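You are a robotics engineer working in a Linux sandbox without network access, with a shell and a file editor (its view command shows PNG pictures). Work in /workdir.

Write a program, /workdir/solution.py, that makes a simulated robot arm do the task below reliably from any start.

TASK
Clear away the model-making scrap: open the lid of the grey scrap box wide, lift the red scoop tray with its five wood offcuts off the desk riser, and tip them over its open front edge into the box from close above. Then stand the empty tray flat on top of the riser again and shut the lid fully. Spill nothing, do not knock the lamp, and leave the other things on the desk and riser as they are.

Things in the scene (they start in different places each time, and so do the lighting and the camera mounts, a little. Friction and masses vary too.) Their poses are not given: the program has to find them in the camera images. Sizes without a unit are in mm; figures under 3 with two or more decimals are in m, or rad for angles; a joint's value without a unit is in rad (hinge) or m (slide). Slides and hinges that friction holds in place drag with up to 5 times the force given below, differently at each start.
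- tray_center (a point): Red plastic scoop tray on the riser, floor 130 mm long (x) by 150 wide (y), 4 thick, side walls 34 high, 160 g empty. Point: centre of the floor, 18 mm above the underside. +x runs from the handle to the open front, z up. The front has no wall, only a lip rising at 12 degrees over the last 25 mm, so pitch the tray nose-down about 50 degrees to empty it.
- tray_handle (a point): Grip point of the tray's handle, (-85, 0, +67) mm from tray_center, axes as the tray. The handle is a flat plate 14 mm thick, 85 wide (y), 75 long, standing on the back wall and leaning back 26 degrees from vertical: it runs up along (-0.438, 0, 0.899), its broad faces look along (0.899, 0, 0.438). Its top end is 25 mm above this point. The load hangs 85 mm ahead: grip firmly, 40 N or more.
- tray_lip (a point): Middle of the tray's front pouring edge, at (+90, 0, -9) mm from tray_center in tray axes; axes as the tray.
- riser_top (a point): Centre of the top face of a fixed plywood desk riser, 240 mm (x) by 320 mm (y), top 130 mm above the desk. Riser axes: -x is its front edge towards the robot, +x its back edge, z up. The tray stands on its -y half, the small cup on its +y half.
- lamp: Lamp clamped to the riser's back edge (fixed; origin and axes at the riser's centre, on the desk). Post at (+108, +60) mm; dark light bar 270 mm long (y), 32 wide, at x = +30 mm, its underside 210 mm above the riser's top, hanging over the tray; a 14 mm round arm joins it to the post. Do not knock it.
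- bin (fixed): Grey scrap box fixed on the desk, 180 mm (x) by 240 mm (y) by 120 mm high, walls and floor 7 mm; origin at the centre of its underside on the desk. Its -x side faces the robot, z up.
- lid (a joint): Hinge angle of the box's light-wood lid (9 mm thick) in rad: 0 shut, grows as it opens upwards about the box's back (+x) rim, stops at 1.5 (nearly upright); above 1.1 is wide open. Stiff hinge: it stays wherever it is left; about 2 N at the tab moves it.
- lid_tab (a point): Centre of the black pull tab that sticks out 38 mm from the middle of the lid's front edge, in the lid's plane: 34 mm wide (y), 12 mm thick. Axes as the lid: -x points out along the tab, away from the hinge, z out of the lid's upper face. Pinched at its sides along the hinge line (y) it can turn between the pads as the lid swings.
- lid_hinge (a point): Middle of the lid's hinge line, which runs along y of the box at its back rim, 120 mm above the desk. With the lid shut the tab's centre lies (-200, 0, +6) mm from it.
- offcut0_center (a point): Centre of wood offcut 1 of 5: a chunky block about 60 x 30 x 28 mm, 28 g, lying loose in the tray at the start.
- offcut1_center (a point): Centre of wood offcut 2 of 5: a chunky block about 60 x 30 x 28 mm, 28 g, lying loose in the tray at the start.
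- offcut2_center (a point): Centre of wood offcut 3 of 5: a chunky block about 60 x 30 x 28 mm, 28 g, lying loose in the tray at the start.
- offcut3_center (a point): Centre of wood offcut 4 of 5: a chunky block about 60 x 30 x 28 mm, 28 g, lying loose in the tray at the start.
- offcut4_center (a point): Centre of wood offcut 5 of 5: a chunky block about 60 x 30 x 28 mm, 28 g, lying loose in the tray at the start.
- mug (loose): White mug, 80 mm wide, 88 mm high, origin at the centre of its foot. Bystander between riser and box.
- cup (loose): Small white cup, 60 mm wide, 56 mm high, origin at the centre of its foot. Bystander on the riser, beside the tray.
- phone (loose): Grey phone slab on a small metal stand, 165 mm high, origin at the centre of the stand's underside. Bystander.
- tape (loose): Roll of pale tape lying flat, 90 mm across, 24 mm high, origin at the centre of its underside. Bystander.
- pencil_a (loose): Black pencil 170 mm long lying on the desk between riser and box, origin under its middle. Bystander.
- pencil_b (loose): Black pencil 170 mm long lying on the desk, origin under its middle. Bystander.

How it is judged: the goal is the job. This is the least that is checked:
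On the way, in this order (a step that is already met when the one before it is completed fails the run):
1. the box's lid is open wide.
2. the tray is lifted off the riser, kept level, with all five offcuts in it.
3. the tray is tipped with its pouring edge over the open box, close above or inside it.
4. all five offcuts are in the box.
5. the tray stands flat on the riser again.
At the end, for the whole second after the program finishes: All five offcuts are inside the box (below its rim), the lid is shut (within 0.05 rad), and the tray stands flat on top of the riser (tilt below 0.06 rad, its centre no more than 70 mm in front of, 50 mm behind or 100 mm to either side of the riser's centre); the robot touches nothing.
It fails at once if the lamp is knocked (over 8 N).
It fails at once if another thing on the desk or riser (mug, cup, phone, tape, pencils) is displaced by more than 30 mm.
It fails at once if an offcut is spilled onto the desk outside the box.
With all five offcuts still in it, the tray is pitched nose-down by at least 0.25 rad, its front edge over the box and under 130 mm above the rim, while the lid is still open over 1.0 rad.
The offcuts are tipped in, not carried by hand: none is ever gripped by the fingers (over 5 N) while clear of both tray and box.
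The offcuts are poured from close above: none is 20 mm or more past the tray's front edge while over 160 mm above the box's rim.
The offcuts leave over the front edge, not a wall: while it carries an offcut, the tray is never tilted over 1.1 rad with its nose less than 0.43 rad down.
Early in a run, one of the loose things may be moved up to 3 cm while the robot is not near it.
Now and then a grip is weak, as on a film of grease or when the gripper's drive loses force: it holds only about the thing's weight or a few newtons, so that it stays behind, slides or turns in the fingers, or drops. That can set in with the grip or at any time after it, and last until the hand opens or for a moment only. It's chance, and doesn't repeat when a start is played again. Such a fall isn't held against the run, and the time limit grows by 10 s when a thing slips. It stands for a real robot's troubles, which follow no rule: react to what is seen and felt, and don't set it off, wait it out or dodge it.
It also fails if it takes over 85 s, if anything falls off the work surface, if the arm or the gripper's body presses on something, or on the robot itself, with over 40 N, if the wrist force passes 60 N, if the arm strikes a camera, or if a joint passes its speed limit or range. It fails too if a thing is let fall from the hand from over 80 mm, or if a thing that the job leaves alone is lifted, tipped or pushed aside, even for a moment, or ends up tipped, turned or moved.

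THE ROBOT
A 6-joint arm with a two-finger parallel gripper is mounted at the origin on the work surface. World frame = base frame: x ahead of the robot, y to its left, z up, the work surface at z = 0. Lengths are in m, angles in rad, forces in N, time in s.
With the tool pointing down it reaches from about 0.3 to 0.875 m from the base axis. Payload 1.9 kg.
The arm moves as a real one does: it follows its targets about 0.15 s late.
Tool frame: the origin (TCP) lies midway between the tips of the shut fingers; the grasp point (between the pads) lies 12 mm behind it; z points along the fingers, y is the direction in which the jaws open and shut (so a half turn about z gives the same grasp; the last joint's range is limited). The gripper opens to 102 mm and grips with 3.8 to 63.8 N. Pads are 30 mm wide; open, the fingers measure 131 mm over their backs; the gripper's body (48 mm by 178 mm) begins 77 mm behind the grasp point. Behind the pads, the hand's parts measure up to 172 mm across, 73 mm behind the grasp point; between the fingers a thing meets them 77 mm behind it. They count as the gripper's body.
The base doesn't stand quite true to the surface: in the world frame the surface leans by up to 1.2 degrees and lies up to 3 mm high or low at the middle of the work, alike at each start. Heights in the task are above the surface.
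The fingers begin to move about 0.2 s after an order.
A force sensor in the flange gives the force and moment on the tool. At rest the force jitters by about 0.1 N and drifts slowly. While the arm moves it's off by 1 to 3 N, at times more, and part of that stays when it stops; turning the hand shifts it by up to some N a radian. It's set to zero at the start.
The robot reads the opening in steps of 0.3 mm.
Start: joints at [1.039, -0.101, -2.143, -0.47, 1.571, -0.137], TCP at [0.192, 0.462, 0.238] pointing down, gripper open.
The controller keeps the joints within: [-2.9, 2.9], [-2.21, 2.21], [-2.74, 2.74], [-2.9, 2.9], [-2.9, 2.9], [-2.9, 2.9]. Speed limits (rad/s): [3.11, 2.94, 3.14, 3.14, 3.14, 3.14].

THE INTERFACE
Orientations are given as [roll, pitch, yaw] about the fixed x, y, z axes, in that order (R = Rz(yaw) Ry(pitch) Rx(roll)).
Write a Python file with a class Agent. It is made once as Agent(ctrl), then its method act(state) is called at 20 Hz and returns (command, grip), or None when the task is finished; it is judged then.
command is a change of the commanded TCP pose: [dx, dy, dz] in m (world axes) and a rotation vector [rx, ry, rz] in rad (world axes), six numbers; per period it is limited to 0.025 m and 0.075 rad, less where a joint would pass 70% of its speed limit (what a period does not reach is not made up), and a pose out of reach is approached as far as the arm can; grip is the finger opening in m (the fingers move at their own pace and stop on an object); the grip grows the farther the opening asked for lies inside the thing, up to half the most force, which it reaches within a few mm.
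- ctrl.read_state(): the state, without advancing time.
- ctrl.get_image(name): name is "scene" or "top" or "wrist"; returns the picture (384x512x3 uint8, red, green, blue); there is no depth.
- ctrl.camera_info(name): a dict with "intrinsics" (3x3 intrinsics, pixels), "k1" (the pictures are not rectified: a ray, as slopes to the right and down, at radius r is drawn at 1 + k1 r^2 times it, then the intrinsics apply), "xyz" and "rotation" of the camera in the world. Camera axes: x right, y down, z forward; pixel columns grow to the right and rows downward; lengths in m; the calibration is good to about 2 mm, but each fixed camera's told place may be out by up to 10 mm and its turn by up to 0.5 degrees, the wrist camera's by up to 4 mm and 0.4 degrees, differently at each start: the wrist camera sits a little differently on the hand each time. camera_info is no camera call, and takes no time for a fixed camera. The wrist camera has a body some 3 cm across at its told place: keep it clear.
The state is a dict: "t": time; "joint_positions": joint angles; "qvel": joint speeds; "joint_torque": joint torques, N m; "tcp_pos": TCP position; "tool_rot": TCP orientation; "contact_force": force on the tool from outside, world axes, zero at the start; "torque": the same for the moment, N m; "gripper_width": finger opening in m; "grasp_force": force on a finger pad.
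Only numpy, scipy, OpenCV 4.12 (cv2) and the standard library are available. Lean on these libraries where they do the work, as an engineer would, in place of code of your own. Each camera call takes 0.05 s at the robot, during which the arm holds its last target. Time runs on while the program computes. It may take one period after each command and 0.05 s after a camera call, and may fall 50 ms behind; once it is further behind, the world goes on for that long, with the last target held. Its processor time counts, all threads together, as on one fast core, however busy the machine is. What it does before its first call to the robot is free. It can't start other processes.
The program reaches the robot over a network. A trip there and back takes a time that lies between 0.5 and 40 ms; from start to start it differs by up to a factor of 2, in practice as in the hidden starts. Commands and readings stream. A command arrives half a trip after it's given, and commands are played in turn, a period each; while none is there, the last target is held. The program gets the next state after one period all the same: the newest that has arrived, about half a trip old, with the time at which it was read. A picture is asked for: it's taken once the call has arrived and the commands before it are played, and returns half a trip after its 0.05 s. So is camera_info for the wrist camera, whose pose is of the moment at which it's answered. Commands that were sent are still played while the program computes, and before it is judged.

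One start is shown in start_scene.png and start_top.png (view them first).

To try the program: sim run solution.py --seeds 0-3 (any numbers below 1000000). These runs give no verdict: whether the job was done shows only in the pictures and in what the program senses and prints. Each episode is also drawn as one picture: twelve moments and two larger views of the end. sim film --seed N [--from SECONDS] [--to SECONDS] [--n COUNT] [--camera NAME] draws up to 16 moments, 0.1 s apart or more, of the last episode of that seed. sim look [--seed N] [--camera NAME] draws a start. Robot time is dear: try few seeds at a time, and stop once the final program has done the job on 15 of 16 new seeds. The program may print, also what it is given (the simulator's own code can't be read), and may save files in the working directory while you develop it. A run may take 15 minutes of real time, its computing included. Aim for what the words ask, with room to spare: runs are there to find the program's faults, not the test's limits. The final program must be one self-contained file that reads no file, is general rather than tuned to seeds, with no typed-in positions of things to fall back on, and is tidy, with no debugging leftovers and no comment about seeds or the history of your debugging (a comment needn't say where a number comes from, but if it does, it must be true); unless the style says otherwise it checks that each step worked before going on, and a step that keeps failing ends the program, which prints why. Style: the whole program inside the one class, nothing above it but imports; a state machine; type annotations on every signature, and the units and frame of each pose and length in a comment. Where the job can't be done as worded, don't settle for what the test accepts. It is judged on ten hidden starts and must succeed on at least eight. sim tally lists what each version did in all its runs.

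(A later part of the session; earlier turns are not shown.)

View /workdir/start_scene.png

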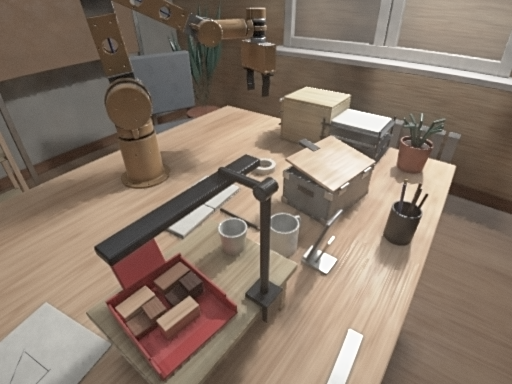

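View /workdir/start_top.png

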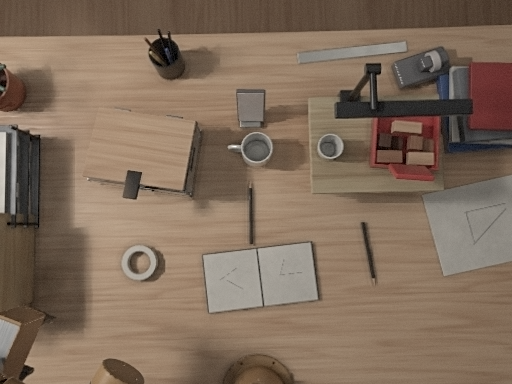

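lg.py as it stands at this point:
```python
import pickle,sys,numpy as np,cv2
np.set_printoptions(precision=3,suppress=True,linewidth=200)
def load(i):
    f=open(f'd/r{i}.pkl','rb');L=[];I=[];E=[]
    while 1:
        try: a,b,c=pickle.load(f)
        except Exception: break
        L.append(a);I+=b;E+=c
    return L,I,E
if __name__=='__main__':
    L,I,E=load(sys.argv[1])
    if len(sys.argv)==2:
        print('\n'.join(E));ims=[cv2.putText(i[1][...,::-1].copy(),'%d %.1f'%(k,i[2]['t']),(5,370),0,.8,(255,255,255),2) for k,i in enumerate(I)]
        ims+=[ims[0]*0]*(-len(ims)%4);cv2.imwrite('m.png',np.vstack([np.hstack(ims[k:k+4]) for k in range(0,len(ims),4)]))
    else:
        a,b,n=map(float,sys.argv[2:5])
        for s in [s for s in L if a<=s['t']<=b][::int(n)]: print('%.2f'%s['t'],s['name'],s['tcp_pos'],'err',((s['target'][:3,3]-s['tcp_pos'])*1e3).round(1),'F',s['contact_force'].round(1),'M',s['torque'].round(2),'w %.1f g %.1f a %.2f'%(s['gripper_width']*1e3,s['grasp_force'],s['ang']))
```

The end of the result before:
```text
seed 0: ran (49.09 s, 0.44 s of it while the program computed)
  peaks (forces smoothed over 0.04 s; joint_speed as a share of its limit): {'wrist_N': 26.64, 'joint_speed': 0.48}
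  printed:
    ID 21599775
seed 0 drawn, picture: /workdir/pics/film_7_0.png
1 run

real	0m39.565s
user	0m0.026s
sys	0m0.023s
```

```bash
cd /workdir; python3 lg.py 21599775;  python3 lg.py 21599775 9 50 5
```

View /workdir/pics/film_7_0.png

View /workdir/m.png

```text
0.00 > state_survey
0.00   tray im 0 [ 0.6076  0.2422  0.13   -0.     -0.      0.108 ] q 0.76 inhand [0. 0. 0. 0. 0. 0.]
0.00 > state_measure_tray
5.12   tray im 2 [ 0.5976  0.2412  0.1305 -0.0041  0.0039  0.1169] q 0.92 inhand [-0.0008 -0.0002  0.      0.0033 -0.      0.0001]
5.12 > state_measure_box
8.75   lid im 4 [ 0.6832 -0.2843  0.122   0.0033  0.0003  0.1818] ang 0.030 q 0.90
8.75   lid im 4 [ 0.6811 -0.286   0.121   0.0009  0.0001  0.1751] ang 0.067 q 0.93
8.75 > state_open_lid
15.43   lid im 5 [ 0.6845 -0.2832  0.1224  0.001   0.0001  0.1747] ang 1.429 q 0.84
18.37 > state_grip_tray
18.97   tray im 6 [ 0.5975  0.2415  0.1308 -0.0043  0.0033  0.1159] q 0.85 inhand [-0.0008 -0.0002  0.      0.0033 -0.      0.0001]
21.10 > state_lift_tray
21.95   tray im 7 [0.5921 0.2414 0.1486 0.0004 0.0182 0.121 ] q 0.92 inhand [0.0006 0.0003 0.0001 0.0052 0.0145 0.0056]
21.95 > state_carry_tray
25.78   tray im 8 [ 0.4913 -0.3165  0.1573 -0.0017 -0.003   0.1793] q 0.84 inhand [0.0008 0.0014 0.0026 0.0039 0.0118 0.0112]
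25.78 > state_pour
28.31   tray im 9 [ 0.4917 -0.3182  0.1956 -0.0855  0.9594  0.163 ] q 0.85 inhand [0.0007 0.0004 0.0015 0.0012 0.014  0.0116]
28.31   empty True
28.31 > state_return_tray
32.64   tray im 10 [ 0.5727  0.2377  0.1461 -0.0032  0.0044  0.1065] q 0.93 inhand [0.0005 0.0001 0.0007 0.0016 0.016  0.0027]
32.64 > state_set_down
36.08   tray im 11 [ 0.5758  0.2383  0.1272 -0.0159 -0.0181  0.1123] q 0.93 inhand [-0.0008 -0.0002  0.      0.0033 -0.      0.0001]
36.08   empty True
39.26   lid im 12 [ 0.6869 -0.2838  0.1224  0.001   0.0001  0.1747] ang 1.420 q 0.79
39.26 > state_shut_lid
47.49   lid im 13 [ 0.6845 -0.2851  0.1256  0.001   0.0001  0.1771] ang -0.018 q 0.85
9.03 open_lid [ 0.452 -0.325  0.228] err [ 0.8  0.  -8.7] F [ 3.3 -3.9  3.7] M [-0.15  0.3  -0.11] w 69.9 g 0.0 a 0.07
9.28 open_lid [ 0.454 -0.325  0.216] err [  2.2  -0.1 -24.2] F [ 3.9 -3.7  3.9] M [-0.14  0.27 -0.11] w 69.9 g 0.0 a 0.07
9.53 open_lid [ 0.457 -0.325  0.187] err [  7.2   0.7 -23.1] F [ 4.2 -3.7  2.6] M [-0.15  0.3  -0.12] w 69.9 g 0.0 a 0.07
9.78 open_lid [ 0.466 -0.323  0.158] err [ 12.6   1.3 -19.1] F [ 3.3 -3.8  3. ] M [-0.16  0.31 -0.12] w 69.9 g 0.0 a 0.07
10.03 open_lid [ 0.478 -0.32   0.135] err [ 5.1 -0.8 -4. ] F [ 3.7 -2.   1.4] M [-0.14  0.33 -0.1 ] w 69.9 g 0.0 a 0.07
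10.28 open_lid [ 0.483 -0.321  0.131] err [ 0.6 -0.4 -0.3] F [ 4.  -3.8  2.9] M [-0.16  0.28 -0.13] w 69.9 g 0.0 a 0.07
10.53 open_lid [ 0.483 -0.321  0.131] err [ 0.2  0.  -0.8] F [ 3.8 -3.5  3.1] M [-0.14  0.3  -0.11] w 69.9 g 0.0 a 0.07
10.78 open_lid [ 0.483 -0.321  0.131] err [ 0.1 -0.2 -0.1] F [-1.  -0.5  5.9] M [0.37 0.77 0.1 ] w 34.0 g 31.9 a 0.07
11.03 open_lid [ 0.483 -0.321  0.131] err [0.9 0.  8.1] F [ 2.1 -1.   2.2] M [ 0.17  0.63 -0.05] w 34.0 g 31.9 a 0.11
11.28 open_lid [ 0.484 -0.32   0.141] err [ 6.3  0.5 26.1] F [ 7.4 -6.7 -4.7] M [-0.84  0.7  -0.88] w 34.0 g 31.9 a 0.25
11.53 open_lid [ 0.49  -0.319  0.169] err [11.1  1.2 28.1] F [-7.6 -0.5 -1. ] M [0.31 3.   0.1 ] w 34.0 g 31.9 a 0.40
11.78 open_lid [ 0.5   -0.317  0.197] err [14.4  2.2 27.2] F [-13.8   2.6   3.1] M [1.01 3.84 0.58] w 34.0 g 31.9 a 0.55
12.03 open_lid [ 0.515 -0.314  0.226] err [17.1  2.8 23.8] F [-7.3  0.   0.5] M [0.57 2.68 0.14] w 34.0 g 31.8 a 0.70
12.28 open_lid [ 0.534 -0.311  0.251] err [19.7  3.5 20.4] F [-8.8  2.4  4. ] M [0.78 2.64 0.28] w 34.0 g 31.9 a 0.85
12.53 open_lid [ 0.556 -0.306  0.273] err [22.4  4.  16.9] F [-0.7 -1.1 -1.2] M [-0.28  1.83 -0.36] w 34.0 g 31.9 a 1.00
12.78 open_lid [ 0.583 -0.302  0.292] err [23.5  4.1 12. ] F [-3.8 -0.5  2.3] M [ 0.11  1.9  -0.11] w 34.0 g 31.9 a 1.15
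13.03 open_lid [ 0.611 -0.297  0.306] err [24.7  4.3  7.7] F [-3.2 -0.9  3.8] M [ 0.12  1.79 -0.03] w 34.0 g 31.9 a 1.30
13.28 open_lid [ 0.64  -0.291  0.316] err [22.9  4.   3.1] F [-3.5 -1.4  3.3] M [ 0.    1.65 -0.03] w 34.0 g 31.9 a 1.43
13.53 open_lid [ 0.665 -0.287  0.32 ] err [ 5.4  1.  -0.6] F [-2.4 -1.2  5.6] M [-0.26  1.33 -0.16] w 34.0 g 31.9 a 1.47
13.78 open_lid [ 0.67  -0.286  0.321] err [ 0.   0.  -1.1] F [-2.1 -2.3  4.7] M [-0.32  1.46 -0.09] w 34.0 g 31.9 a 1.47
14.03 open_lid [ 0.671 -0.286  0.321] err [-0.3 -0.2 -1.2] F [ 3.2 -3.4  2.7] M [-0.14  0.33 -0.11] w 37.3 g 0.0 a 1.47
14.28 open_lid [ 0.671 -0.286  0.321] err [-0.3 -0.4 -0.8] F [ 3.3 -3.6  2.9] M [-0.14  0.31 -0.11] w 69.6 g 0.0 a 1.47
14.53 open_lid [ 0.671 -0.285  0.32 ] err [-4.  -1.1  5.7] F [ 3.8 -3.7  3.4] M [-0.15  0.3  -0.12] w 69.9 g 0.0 a 1.47
14.78 open_lid [ 0.663 -0.286  0.33 ] err [-18.5  -4.6  32.7] F [ 4.2 -3.3  3. ] M [-0.14  0.3  -0.12] w 69.9 g 0.0 a 1.47
15.03 open_lid [ 0.641 -0.291  0.369] err [-11.6  -2.5  17.9] F [ 3.2 -4.4  3.2] M [-0.15  0.3  -0.12] w 69.9 g 0.0 a 1.47
15.28 open_lid [ 0.63  -0.293  0.388] err [-0.7 -0.4  0.1] F [ 4.  -3.5  3.2] M [-0.15  0.29 -0.12] w 69.9 g 0.0 a 1.47
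15.62 open_lid [ 0.629 -0.293  0.387] err [-5.2 -1.4  0.8] F [ 4.2 -4.   2.9] M [-0.14  0.29 -0.12] w 69.9 g 0.0 a 1.43
15.87 open_lid [ 0.616 -0.295  0.385] err [-49.8  -9.5  -2.5] F [ 5.6 -2.1  2.4] M [-0.11  0.21 -0.11] w 69.9 g 0.0 a 1.43
16.12 open_lid [ 0.553 -0.307  0.382] err [-64.7 -11.1  -5.4] F [ 5.1 -3.5  3.7] M [-0.14  0.29 -0.11] w 69.9 g 0.0 a 1.43
16.37 open_lid [ 0.478 -0.318  0.377] err [-32.   25.1  -8.6] F [ 3.1 -6.4  2.8] M [-0.2   0.37 -0.15] w 69.9 g 0.0 a 1.43
16.62 open_lid [ 0.446 -0.282  0.367] err [  3.   63.1 -10.3] F [ 2.2 -4.8  1.8] M [-0.19  0.37 -0.13] w 69.9 g 0.0 a 1.43
16.87 open_lid [ 0.449 -0.208  0.356] err [ 4.4 64.7 -9.9] F [ 3.9 -3.   3. ] M [-0.13  0.3  -0.08] w 69.9 g 0.0 a 1.43
17.12 open_lid [ 0.454 -0.132  0.345] err [ 4.1 64.8 -9.8] F [ 2.2 -0.1  4.1] M [-0.1   0.34 -0.05] w 69.9 g 0.0 a 1.43
17.37 open_lid [ 0.459 -0.056  0.335] err [ 3.9 65.  -9.9] F [ 1.3 -1.1  0.4] M [-0.1   0.36 -0.03] w 69.9 g 0.0 a 1.43
17.62 open_lid [0.464 0.019 0.324] err [  3.7  65.1 -10.5] F [0.9 1.5 0.5] M [-0.08  0.4  -0.01] w 69.9 g 0.0 a 1.43
17.87 open_lid [0.468 0.095 0.312] err [ 4.1 65.1 -9.1] F [-0.2  1.2  0.1] M [-0.07  0.43  0.01] w 69.9 g 0.0 a 1.43
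18.12 open_lid [0.473 0.17  0.301] err [ 3.2 49.9 -6.8] F [-1.8  0.9 -0.9] M [-0.03  0.44  0.02] w 69.9 g 0.0 a 1.43
18.37 grip_tray [0.475 0.22  0.292] err [1.6 7.2 0.9] F [-2.9  0.3  0.5] M [0.01 0.5  0.05] w 69.9 g 0.0 a 1.43
18.62 grip_tray [0.476 0.226 0.294] err [-0.1  1.6 -0.8] F [-3.1 -0.1 -0.3] M [-0.05  0.48  0.01] w 66.6 g 0.0 a 1.43
18.87 grip_tray [0.476 0.227 0.294] err [-0.1  0.6 -0.3] F [-2.8 -0.  -0.8] M [-0.06  0.49  0.01] w 50.0 g 0.0 a 1.43
19.20 grip_tray [0.476 0.228 0.293] err [ 1.9  0.  -3.9] F [-2.5 -0.6 -0.6] M [-0.06  0.48  0.  ] w 50.0 g 0.0 a 1.43
19.45 grip_tray [0.48  0.229 0.288] err [  8.8  -0.1 -21.6] F [-3.6  0.6  0.4] M [-0.04  0.47  0.  ] w 50.0 g 0.0 a 1.43
19.70 grip_tray [0.491 0.23  0.262] err [ 10.8   0.3 -22.4] F [-2.8 -0.6 -1.2] M [-0.05  0.49  0.01] w 50.0 g 0.0 a 1.43
19.95 grip_tray [0.504 0.232 0.234] err [ 11.4   0.5 -21.3] F [-3.5 -1.1 -0.1] M [-0.04  0.5   0.01] w 50.0 g 0.0 a 1.43
20.20 grip_tray [0.516 0.233 0.207] err [  7.2   0.1 -11.5] F [-2.9 -0.5 -0.3] M [-0.03  0.49  0.01] w 50.0 g 0.0 a 1.43
20.45 grip_tray [0.522 0.233 0.194] err [ 1.4 -0.3  0.6] F [-2.7 -0.  -0.9] M [-0.06  0.48  0.  ] w 50.0 g 0.0 a 1.43
20.70 grip_tray [0.524 0.234 0.195] err [ 0.1 -0.4 -1. ] F [-2.4  0.1 -1.1] M [-0.05  0.48  0.01] w 50.0 g 0.0 a 1.43
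20.95 grip_tray [0.524 0.233 0.195] err [ 0.1 -0.3 -0.4] F [-2.7  0.2 -0.7] M [-0.04  0.48  0.  ] w 22.3 g 0.0 a 1.43
21.20 lift_tray [0.524 0.233 0.195] err [-0.4 -0.3  0.9] F [-4.2  0.   0.3] M [-0.05  0.4  -0.04] w 14.0 g 31.9 a 1.43
21.45 lift_tray [0.523 0.233 0.196] err [-3.4 -0.4 11.6] F [-2.6  0.4 -4.3] M [-0.08  0.92  0.01] w 14.0 g 31.9 a 1.43
21.70 lift_tray [0.519 0.233 0.21 ] err [-1.6 -0.   2. ] F [-3.4 -0.3 -3.3] M [-0.1   0.87  0.  ] w 14.0 g 31.9 a 1.43
21.95 carry_tray [0.518 0.233 0.212] err [-0.1 -0.2  0.3] F [-2.8  0.2 -3.4] M [-0.1   0.9   0.01] w 14.0 g 31.9 a 1.43
22.28 carry_tray [0.516 0.232 0.212] err [-12.6  -1.5  12.5] F [-2.4  0.4 -3.9] M [-0.08  0.87  0.01] w 14.0 g 31.9 a 1.43
22.53 carry_tray [0.497 0.23  0.228] err [-26.6  -3.   25.2] F [-2.4  0.2 -3.9] M [-0.1   0.88  0.  ] w 14.0 g 31.9 a 1.43
22.78 carry_tray [0.466 0.227 0.259] err [-16.8  -2.4  13.5] F [-3.3 -0.5 -4.4] M [-0.1   0.92  0.  ] w 14.0 g 31.9 a 1.43
23.03 carry_tray [0.45  0.226 0.275] err [-1.7 -2.4 -1.5] F [-3.6 -0.5 -2.7] M [-0.12  0.92 -0.  ] w 14.0 g 31.9 a 1.43
23.28 carry_tray [0.447 0.22  0.271] err [ -1.3 -37.2   0.9] F [-3.4  1.  -3.7] M [0.05 0.91 0.08] w 14.0 g 31.9 a 1.43
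23.53 carry_tray [0.445 0.171 0.27 ] err [ -2.8 -58.1  -0.4] F [-2.3  2.2 -5.1] M [-0.05  0.91  0.02] w 14.0 g 31.9 a 1.43
23.78 carry_tray [0.441 0.102 0.268] err [ -3.5 -58.6  -1.7] F [-1.   1.4 -2.2] M [-0.09  0.91  0.  ] w 14.0 g 31.9 a 1.43
24.03 carry_tray [0.437 0.032 0.266] err [ -3.6 -58.5  -1.9] F [-4.1  0.5 -4.3] M [-0.1   0.89  0.  ] w 14.0 g 31.9 a 1.43
24.28 carry_tray [ 0.433 -0.038  0.263] err [ -2.9 -58.7  -1. ] F [-1.8  0.8 -2.9] M [-0.12  0.95  0.01] w 14.0 g 31.9 a 1.43
24.53 carry_tray [ 0.429 -0.108  0.261] err [ -2.9 -58.7  -1.7] F [-3.3 -1.3 -2.2] M [-0.1   0.91  0.  ] w 14.0 g 31.9 a 1.43
24.78 carry_tray [ 0.425 -0.177  0.258] err [ -2.7 -58.9  -1.6] F [-4.7  0.3 -2.9] M [-0.1   0.92  0.01] w 14.0 g 31.9 a 1.43
25.03 carry_tray [ 0.421 -0.247  0.255] err [ -2.4 -56.7  -3.8] F [-2.5  0.2 -5.5] M [-0.13  0.93  0.  ] w 14.0 g 31.9 a 1.43
25.28 carry_tray [ 0.417 -0.31   0.247] err [  0.1 -20.2 -24.2] F [-3.  -2.  -1.9] M [-0.26  0.9  -0.07] w 14.0 g 31.9 a 1.43
25.53 carry_tray [ 0.415 -0.329  0.219] err [ 1.7 -1.1 -2.7] F [-3.4 -1.  -4.1] M [-0.2   1.01 -0.02] w 14.0 g 31.9 a 1.43
25.78 pour [ 0.416 -0.33   0.217] err [ 0.5  0.1 -1.2] F [-3.   0.4 -2.7] M [-0.14  0.93  0.  ] w 14.0 g 31.9 a 1.43
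26.11 pour [ 0.416 -0.33   0.216] err [ 4.3 -0.2  4.9] F [-2.9 -0.6 -2.3] M [-0.15  0.92  0.  ] w 14.0 g 31.9 a 1.43
26.36 pour [ 0.421 -0.33   0.221] err [11.3  1.8 16.5] F [-3.9 -1.7 -4.1] M [-0.14  0.82 -0.  ] w 14.0 g 31.9 a 1.43
26.61 pour [ 0.436 -0.328  0.241] err [12.4  2.2 13. ] F [-3.9  0.4 -2.1] M [-0.08  0.46  0.01] w 14.0 g 31.9 a 1.43
26.86 pour [ 0.451 -0.324  0.256] err [13.3  1.9 12.3] F [-5.9 -0.1 -3. ] M [-0.05  0.26  0.01] w 14.0 g 31.9 a 1.43
27.11 pour [ 0.468 -0.321  0.271] err [14.1  2.1 11. ] F [-2.6  0.4 -2.1] M [ 0.02 -0.03  0.  ] w 14.0 g 31.9 a 1.43
27.36 pour [ 0.486 -0.318  0.284] err [10.3  1.5  7.2] F [-4.2 -0.1 -1.7] M [ 0.06 -0.31  0.02] w 14.0 g 31.9 a 1.43
27.61 pour [ 0.498 -0.316  0.291] err [-0.3 -0.7  2.2] F [-3.5  0.2 -0.8] M [ 0.11 -0.46  0.  ] w 14.0 g 31.9 a 1.43
27.86 pour [ 0.498 -0.316  0.293] err [ 0.1 -0.5 -0.4] F [-4.2 -0.4 -1.2] M [ 0.1  -0.42  0.  ] w 14.0 g 31.9 a 1.43
28.11 pour [ 0.498 -0.316  0.293] err [ 0.2 -0.3 -0.4] F [-4.2 -0.1 -1.3] M [ 0.09 -0.43 -0.  ] w 14.0 g 31.9 a 1.43
28.44 return_tray [ 0.498 -0.316  0.293] err [-0.7 -0.3  0.4] F [-4.  -0.1 -1. ] M [ 0.1  -0.43 -0.  ] w 14.0 g 31.9 a 1.43
28.69 return_tray [ 0.496 -0.316  0.292] err [-20.5  -4.1  10.1] F [-2.5  0.4 -1.6] M [ 0.12 -0.51 -0.01] w 14.0 g 31.9 a 1.43
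28.94 return_tray [ 0.471 -0.32   0.301] err [-26.3  -5.1  -5.4] F [-2.5  1.   0.5] M [ 0.04 -0.16  0.01] w 14.0 g 31.9 a 1.43
29.19 return_tray [ 0.443 -0.325  0.293] err [-17.9  -2.1 -17.9] F [-3.5 -1.6 -0.5] M [-0.02  0.22  0.  ] w 14.0 g 31.9 a 1.43
29.44 return_tray [ 0.423 -0.325  0.272] err [-3.4 32.9 -6.5] F [-3.8 -1.  -1.1] M [-0.19  0.62 -0.03] w 14.0 g 31.9 a 1.43
29.69 return_tray [ 0.418 -0.282  0.264] err [ 5.2 59.3  2.3] F [-3.6 -0.9 -4.2] M [-0.16  0.7  -0.02] w 14.0 g 31.9 a 1.43
29.94 return_tray [ 0.423 -0.212  0.266] err [ 3.5 59.6  0.4] F [-2.3  1.  -3.1] M [-0.11  0.7   0.  ] w 14.0 g 31.9 a 1.43
30.19 return_tray [ 0.428 -0.142  0.268] err [ 3.2 59.6  0.3] F [-3.3 -1.1 -1.8] M [-0.1  0.7 -0. ] w 14.0 g 31.9 a 1.43
30.44 return_tray [ 0.432 -0.073  0.269] err [ 3.  59.7  0.2] F [-2.  -1.4 -2.8] M [-0.09  0.71 -0.  ] w 14.0 g 31.9 a 1.43
30.69 return_tray [ 0.436 -0.003  0.27 ] err [ 2.8 59.7 -0.4] F [-4.   0.4 -1.4] M [-0.09  0.7  -0.  ] w 14.0 g 31.9 a 1.43
30.94 return_tray [0.439 0.067 0.27 ] err [ 3.5 59.6  0.9] F [-3.5 -1.6  0.3] M [-0.09  0.7  -0.  ] w 14.0 g 31.9 a 1.43
31.19 return_tray [0.443 0.137 0.271] err [ 3.4 58.2  1. ] F [-3.2  0.1 -1.7] M [-0.08  0.7   0.  ] w 14.0 g 31.9 a 1.43
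31.44 return_tray [0.446 0.202 0.271] err [ 1.9 22.9  1.2] F [-3.3  0.2 -0.9] M [0.02 0.68 0.05] w 14.0 g 31.9 a 1.43
31.69 return_tray [0.447 0.223 0.271] err [ 4.5  1.9 -4.6] F [-3.   0.7 -2.3] M [-0.04  0.7   0.01] w 14.0 g 31.9 a 1.43
31.94 return_tray [0.456 0.226 0.265] err [ 19.    2.3 -28.6] F [-3.4 -0.3 -1.9] M [-0.06  0.71  0.01] w 14.0 g 31.9 a 1.43
32.19 return_tray [0.479 0.228 0.231] err [ 16.    2.2 -21.6] F [-2.8  0.4 -1.9] M [-0.04  0.69  0.  ] w 14.0 g 31.9 a 1.43
32.44 return_tray [0.495 0.229 0.206] err [2.6 1.2 0.3] F [-2.9  0.1 -2.6] M [-0.06  0.7  -0.  ] w 14.0 g 31.9 a 1.43
32.77 set_down [0.498 0.23  0.208] err [-0.1  0.  -1.7] F [-2.9 -0.4 -1.2] M [-0.08  0.7   0.  ] w 14.0 g 31.9 a 1.43
33.02 set_down [0.498 0.23  0.207] err [-0.3 -0.5 -6.1] F [-3.1  0.1 -1.6] M [-0.07  0.72  0.01] w 14.0 g 31.9 a 1.43
33.27 set_down [0.497 0.231 0.2  ] err [ 0.2 -0.8 -1.3] F [-1.4  0.4 -2.1] M [-0.07  0.7   0.  ] w 14.0 g 31.9 a 1.43
33.52 set_down [0.497 0.23  0.198] err [ 0.1 -0.4 -0.2] F [-2.7  0.6 -1.8] M [-0.05  0.69  0.01] w 14.0 g 31.9 a 1.43
33.77 set_down [0.497 0.23  0.199] err [ 0.  -0.3 -2. ] F [-2.3  0.4 -1.8] M [-0.06  0.69  0.  ] w 14.0 g 31.9 a 1.43
34.02 set_down [0.497 0.23  0.196] err [ 0.1 -0.3 -2.5] F [-3.2 -0.5 -1.5] M [-0.08  0.7   0.  ] w 14.0 g 31.9 a 1.43
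34.27 set_down [0.498 0.23  0.194] err [-0.4 -0.5 -2.4] F [-5.6 -1.1  6.6] M [ 0.02  0.62 -0.01] w 14.0 g 31.9 a 1.43
34.52 set_down [0.498 0.23  0.193] err [-0.3 -0.4 -1.1] F [-2.7  0.4  0.4] M [-0.04  0.5   0.01] w 28.0 g 0.0 a 1.43
34.77 set_down [0.497 0.23  0.192] err [ 0.  -0.3 -0.1] F [-2.2  0.4  0.4] M [-0.03  0.49  0.  ] w 50.0 g 0.0 a 1.43
35.02 set_down [0.497 0.23  0.191] err [-5.3 -0.7 12.3] F [-2.3  0.5 -0.9] M [-0.02  0.49  0.01] w 50.0 g 0.0 a 1.43
35.27 set_down [0.488 0.228 0.208] err [-17.   -0.9  37.3] F [-3.7 -0.6 -1. ] M [-0.05  0.51  0.  ] w 50.0 g 0.0 a 1.43
35.52 set_down [0.468 0.226 0.253] err [-16.2  -1.3  30.7] F [-2.5 -0.8  0.6] M [-0.06  0.5   0.01] w 50.0 g 0.0 a 1.43
35.77 set_down [0.451 0.225 0.287] err [-2.9 -0.   3. ] F [-2.2  0.1 -0.8] M [-0.06  0.5   0.  ] w 50.0 g 0.0 a 1.43
36.02 set_down [0.448 0.225 0.289] err [0.1 0.2 1.3] F [-2.9 -0.5  0.6] M [-0.04  0.49  0.  ] w 50.0 g 0.0 a 1.43
36.36 set_down [0.448 0.225 0.29 ] err [ -0.1 -19.8   3.5] F [-3.4  0.1 -0.6] M [-0.01  0.5   0.03] w 50.0 g 0.0 a 1.43
36.61 set_down [0.448 0.194 0.294] err [ -0.1 -60.    9.8] F [-2.1  1.9 -1.9] M [0.01 0.5  0.04] w 69.6 g 0.0 a 1.43
36.86 set_down [0.448 0.122 0.306] err [ -1.2 -63.9   8.6] F [-3.  -0.7  0.1] M [-0.04  0.44  0.  ] w 69.9 g 0.0 a 1.43
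37.11 set_down [0.447 0.047 0.318] err [ -1.3 -63.8   8.4] F [-0.5 -1.5  1.8] M [-0.04  0.38  0.  ] w 69.9 g 0.0 a 1.43
37.36 set_down [ 0.446 -0.029  0.328] err [ -0.8 -63.9   9.3] F [2.1 0.4 3. ] M [-0.05  0.38 -0.01] w 69.9 g 0.0 a 1.43
37.61 set_down [ 0.445 -0.104  0.34 ] err [ -0.7 -64.    8.7] F [ 1.7 -0.8  0.2] M [-0.08  0.35 -0.04] w 69.9 g 0.0 a 1.43
37.86 set_down [ 0.444 -0.18   0.351] err [ -0.5 -64.1   8.8] F [ 1.2 -1.7  3.5] M [-0.09  0.33 -0.06] w 69.9 g 0.0 a 1.43
38.11 set_down [ 0.443 -0.255  0.363] err [  8.1 -54.6   8.3] F [ 2.8 -3.1  4. ] M [-0.13  0.31 -0.09] w 69.9 g 0.0 a 1.43
38.36 set_down [ 0.459 -0.312  0.373] err [55.4 -1.6  5.5] F [ 1.8 -5.2  3.6] M [-0.21  0.38 -0.15] w 69.9 g 0.0 a 1.43
38.61 set_down [ 0.524 -0.313  0.38 ] err [65.8 12.6  4.9] F [ 2.  -2.9  2.4] M [-0.14  0.31 -0.11] w 69.9 g 0.0 a 1.43
38.86 set_down [ 0.595 -0.299  0.384] err [25.4  4.6  3.4] F [ 4.1 -2.8  4.1] M [-0.13  0.21 -0.11] w 69.9 g 0.0 a 1.43
39.11 set_down [ 0.618 -0.295  0.386] err [2.6 0.3 0.9] F [ 3.3 -2.3  2.6] M [-0.11  0.29 -0.08] w 69.9 g 0.0 a 1.43
39.44 shut_lid [ 0.62  -0.295  0.388] err [ 1.7  0.5 -2.3] F [ 3.6 -3.5  3.1] M [-0.14  0.3  -0.11] w 69.9 g 0.0 a 1.42
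39.69 shut_lid [ 0.623 -0.295  0.385] err [  8.7   1.9 -18.7] F [ 4.  -3.5  3.9] M [-0.13  0.28 -0.11] w 69.9 g 0.0 a 1.42
39.94 shut_lid [ 0.635 -0.292  0.361] err [ 12.4   2.1 -20.9] F [ 4.6 -3.5  2.3] M [-0.15  0.3  -0.13] w 69.9 g 0.0 a 1.42
40.19 shut_lid [ 0.649 -0.289  0.335] err [  9.5   1.2 -14.2] F [ 4.4 -3.7  3.6] M [-0.13  0.28 -0.12] w 69.9 g 0.0 a 1.42
40.44 shut_lid [ 0.659 -0.287  0.319] err [ 1.5 -0.4 -0.4] F [ 3.4 -3.2  3.1] M [-0.12  0.3  -0.09] w 69.9 g 0.0 a 1.42
40.69 shut_lid [ 0.66  -0.288  0.32 ] err [ 0.3 -0.1 -1. ] F [ 3.6 -2.9  3.8] M [-0.11  0.28 -0.1 ] w 69.9 g 0.0 a 1.42
40.94 shut_lid [ 0.66  -0.288  0.319] err [ 0.2 -0.1 -0.3] F [ 3.  -2.8  3.6] M [-0.11  0.31 -0.1 ] w 55.9 g 0.0 a 1.42
41.19 shut_lid [ 0.66  -0.288  0.319] err [-0.5 -0.1 -0.2] F [ 2.8 -3.6  3.7] M [-0.37  0.31 -0.09] w 34.0 g 31.8 a 1.42
41.44 shut_lid [ 0.658 -0.288  0.319] err [-16.5  -3.1  -3.2] F [ 9.4 -9.1  3.1] M [-1.24 -0.83 -0.9 ] w 34.0 g 31.8 a 1.33
41.69 shut_lid [ 0.638 -0.292  0.316] err [-25.6  -5.   -8.9] F [ 9.4 -8.1  3.7] M [-1.06 -1.16 -0.71] w 34.0 g 31.9 a 1.18
41.94 shut_lid [ 0.61  -0.297  0.308] err [-25.3  -4.9 -14.1] F [ 8.  -5.8  7.6] M [-0.5  -1.24 -0.4 ] w 34.0 g 31.9 a 1.03
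42.19 shut_lid [ 0.583 -0.302  0.296] err [-24.2  -4.5 -19.3] F [ 4.9 -1.4 13.1] M [ 0.18 -1.18 -0.02] w 34.0 g 31.9 a 0.88
42.44 shut_lid [ 0.559 -0.306  0.28 ] err [-23.1  -3.7 -23.8] F [-5.4  2.6 22.5] M [ 1.19 -0.72  0.67] w 34.0 g 31.9 a 0.73
42.69 shut_lid [ 0.535 -0.31   0.259] err [-20.5  -2.4 -26.3] F [-6.3  2.5 20.8] M [ 0.97 -0.15  0.58] w 34.0 g 31.9 a 0.58
42.94 shut_lid [ 0.514 -0.314  0.234] err [-16.   -1.2 -27.6] F [-9.8 -1.  17.1] M [0.42 0.39 0.22] w 34.0 g 31.9 a 0.43
43.19 shut_lid [ 0.497 -0.317  0.206] err [-11.9  -0.  -28.3] F [-6.9 -4.3 14.4] M [-0.26  0.51 -0.25] w 34.0 g 31.9 a 0.28
43.44 shut_lid [ 0.485 -0.32   0.177] err [ -7.5   0.9 -28.6] F [-7.  -8.4 11.2] M [-0.68  0.75 -0.5 ] w 33.6 g 31.9 a 0.13
43.69 shut_lid [ 0.478 -0.321  0.147] err [ -2.5   1.6 -14.9] F [ -3.5 -11.3   9.4] M [-1.29  0.55 -0.91] w 33.6 g 31.9 a 0.05
43.94 shut_lid [ 0.476 -0.322  0.134] err [-0.8  1.8 -2.5] F [ -0.3 -11.5   7.9] M [-1.31  0.08 -1.05] w 33.6 g 31.9 a 0.05
44.19 shut_lid [ 0.476 -0.322  0.134] err [-0.9  1.5 -2.8] F [  0.4 -11.1   6.9] M [-1.12  0.18 -1.06] w 33.6 g 31.9 a 0.05
44.44 shut_lid [ 0.475 -0.322  0.133] err [-1.3  1.2 -5.1] F [-1.2 -7.5  7.6] M [-0.69  0.25 -0.75] w 33.6 g 31.9 a 0.03
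44.69 shut_lid [ 0.475 -0.322  0.13 ] err [-1.3  1.1 -5.4] F [-0.7 -7.4  7.9] M [-0.7   0.15 -0.67] w 33.6 g 31.9 a 0.02
44.94 shut_lid [ 0.475 -0.322  0.126] err [-1.2  1.  -5.3] F [ 0.6 -7.7  7.2] M [-0.77  0.03 -0.69] w 33.6 g 31.9 a -0.00
45.19 shut_lid [ 0.475 -0.322  0.122] err [-1.1  0.7 -5.3] F [  2.7 -10.5   7.5] M [-1.08 -0.37 -0.91] w 33.6 g 31.9 a -0.02
45.44 shut_lid [ 0.474 -0.322  0.119] err [-0.9  0.6 -3.7] F [ 2.1 -9.3  7.2] M [-1.02 -0.32 -0.82] w 33.6 g 31.9 a -0.03
45.69 shut_lid [ 0.474 -0.322  0.117] err [-0.9  0.5 -2. ] F [ 2.1 -8.9  7.6] M [-0.98 -0.38 -0.79] w 33.6 g 31.9 a -0.03
45.94 shut_lid [ 0.474 -0.322  0.117] err [-0.9  0.5 -1.8] F [ 3.4 -8.6  7.2] M [-1.03 -0.52 -0.86] w 33.6 g 31.9 a -0.03
46.19 shut_lid [ 0.474 -0.321  0.115] err [-0.3 -0.5 -0.1] F [ 3.5 -4.1  3.4] M [-0.14  0.3  -0.11] w 66.9 g 0.0 a -0.03
46.44 shut_lid [ 0.474 -0.321  0.115] err [-0.7 -0.7  1. ] F [ 3.5 -3.7  3.5] M [-0.15  0.29 -0.12] w 69.9 g 0.0 a -0.03
46.69 shut_lid [ 0.47  -0.321  0.116] err [-12.5  -3.5  24.4] F [ 3.8 -3.5  2.3] M [-0.15  0.3  -0.13] w 69.9 g 0.0 a -0.03
46.94 shut_lid [ 0.453 -0.325  0.146] err [-17.2  -3.7  30.5] F [ 3.8 -2.7  1.5] M [-0.15  0.31 -0.11] w 69.9 g 0.0 a -0.03
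47.19 shut_lid [ 0.436 -0.33   0.181] err [-3.4  0.7  2.1] F [ 3.7 -3.1  3. ] M [-0.13  0.31 -0.11] w 69.9 g 0.0 a -0.03
47.44 shut_lid [ 0.432 -0.329  0.182] err [ 0.  -0.5  0.9] F [ 4.  -3.5  3. ] M [-0.14  0.31 -0.11] w 69.9 g 0.0 a -0.03
47.77 shut_lid [ 0.432 -0.329  0.182] err [ 0.1 -0.6  0.9] F [ 3.4 -3.8  3. ] M [-0.15  0.3  -0.12] w 69.9 g 0.0 a -0.02
```

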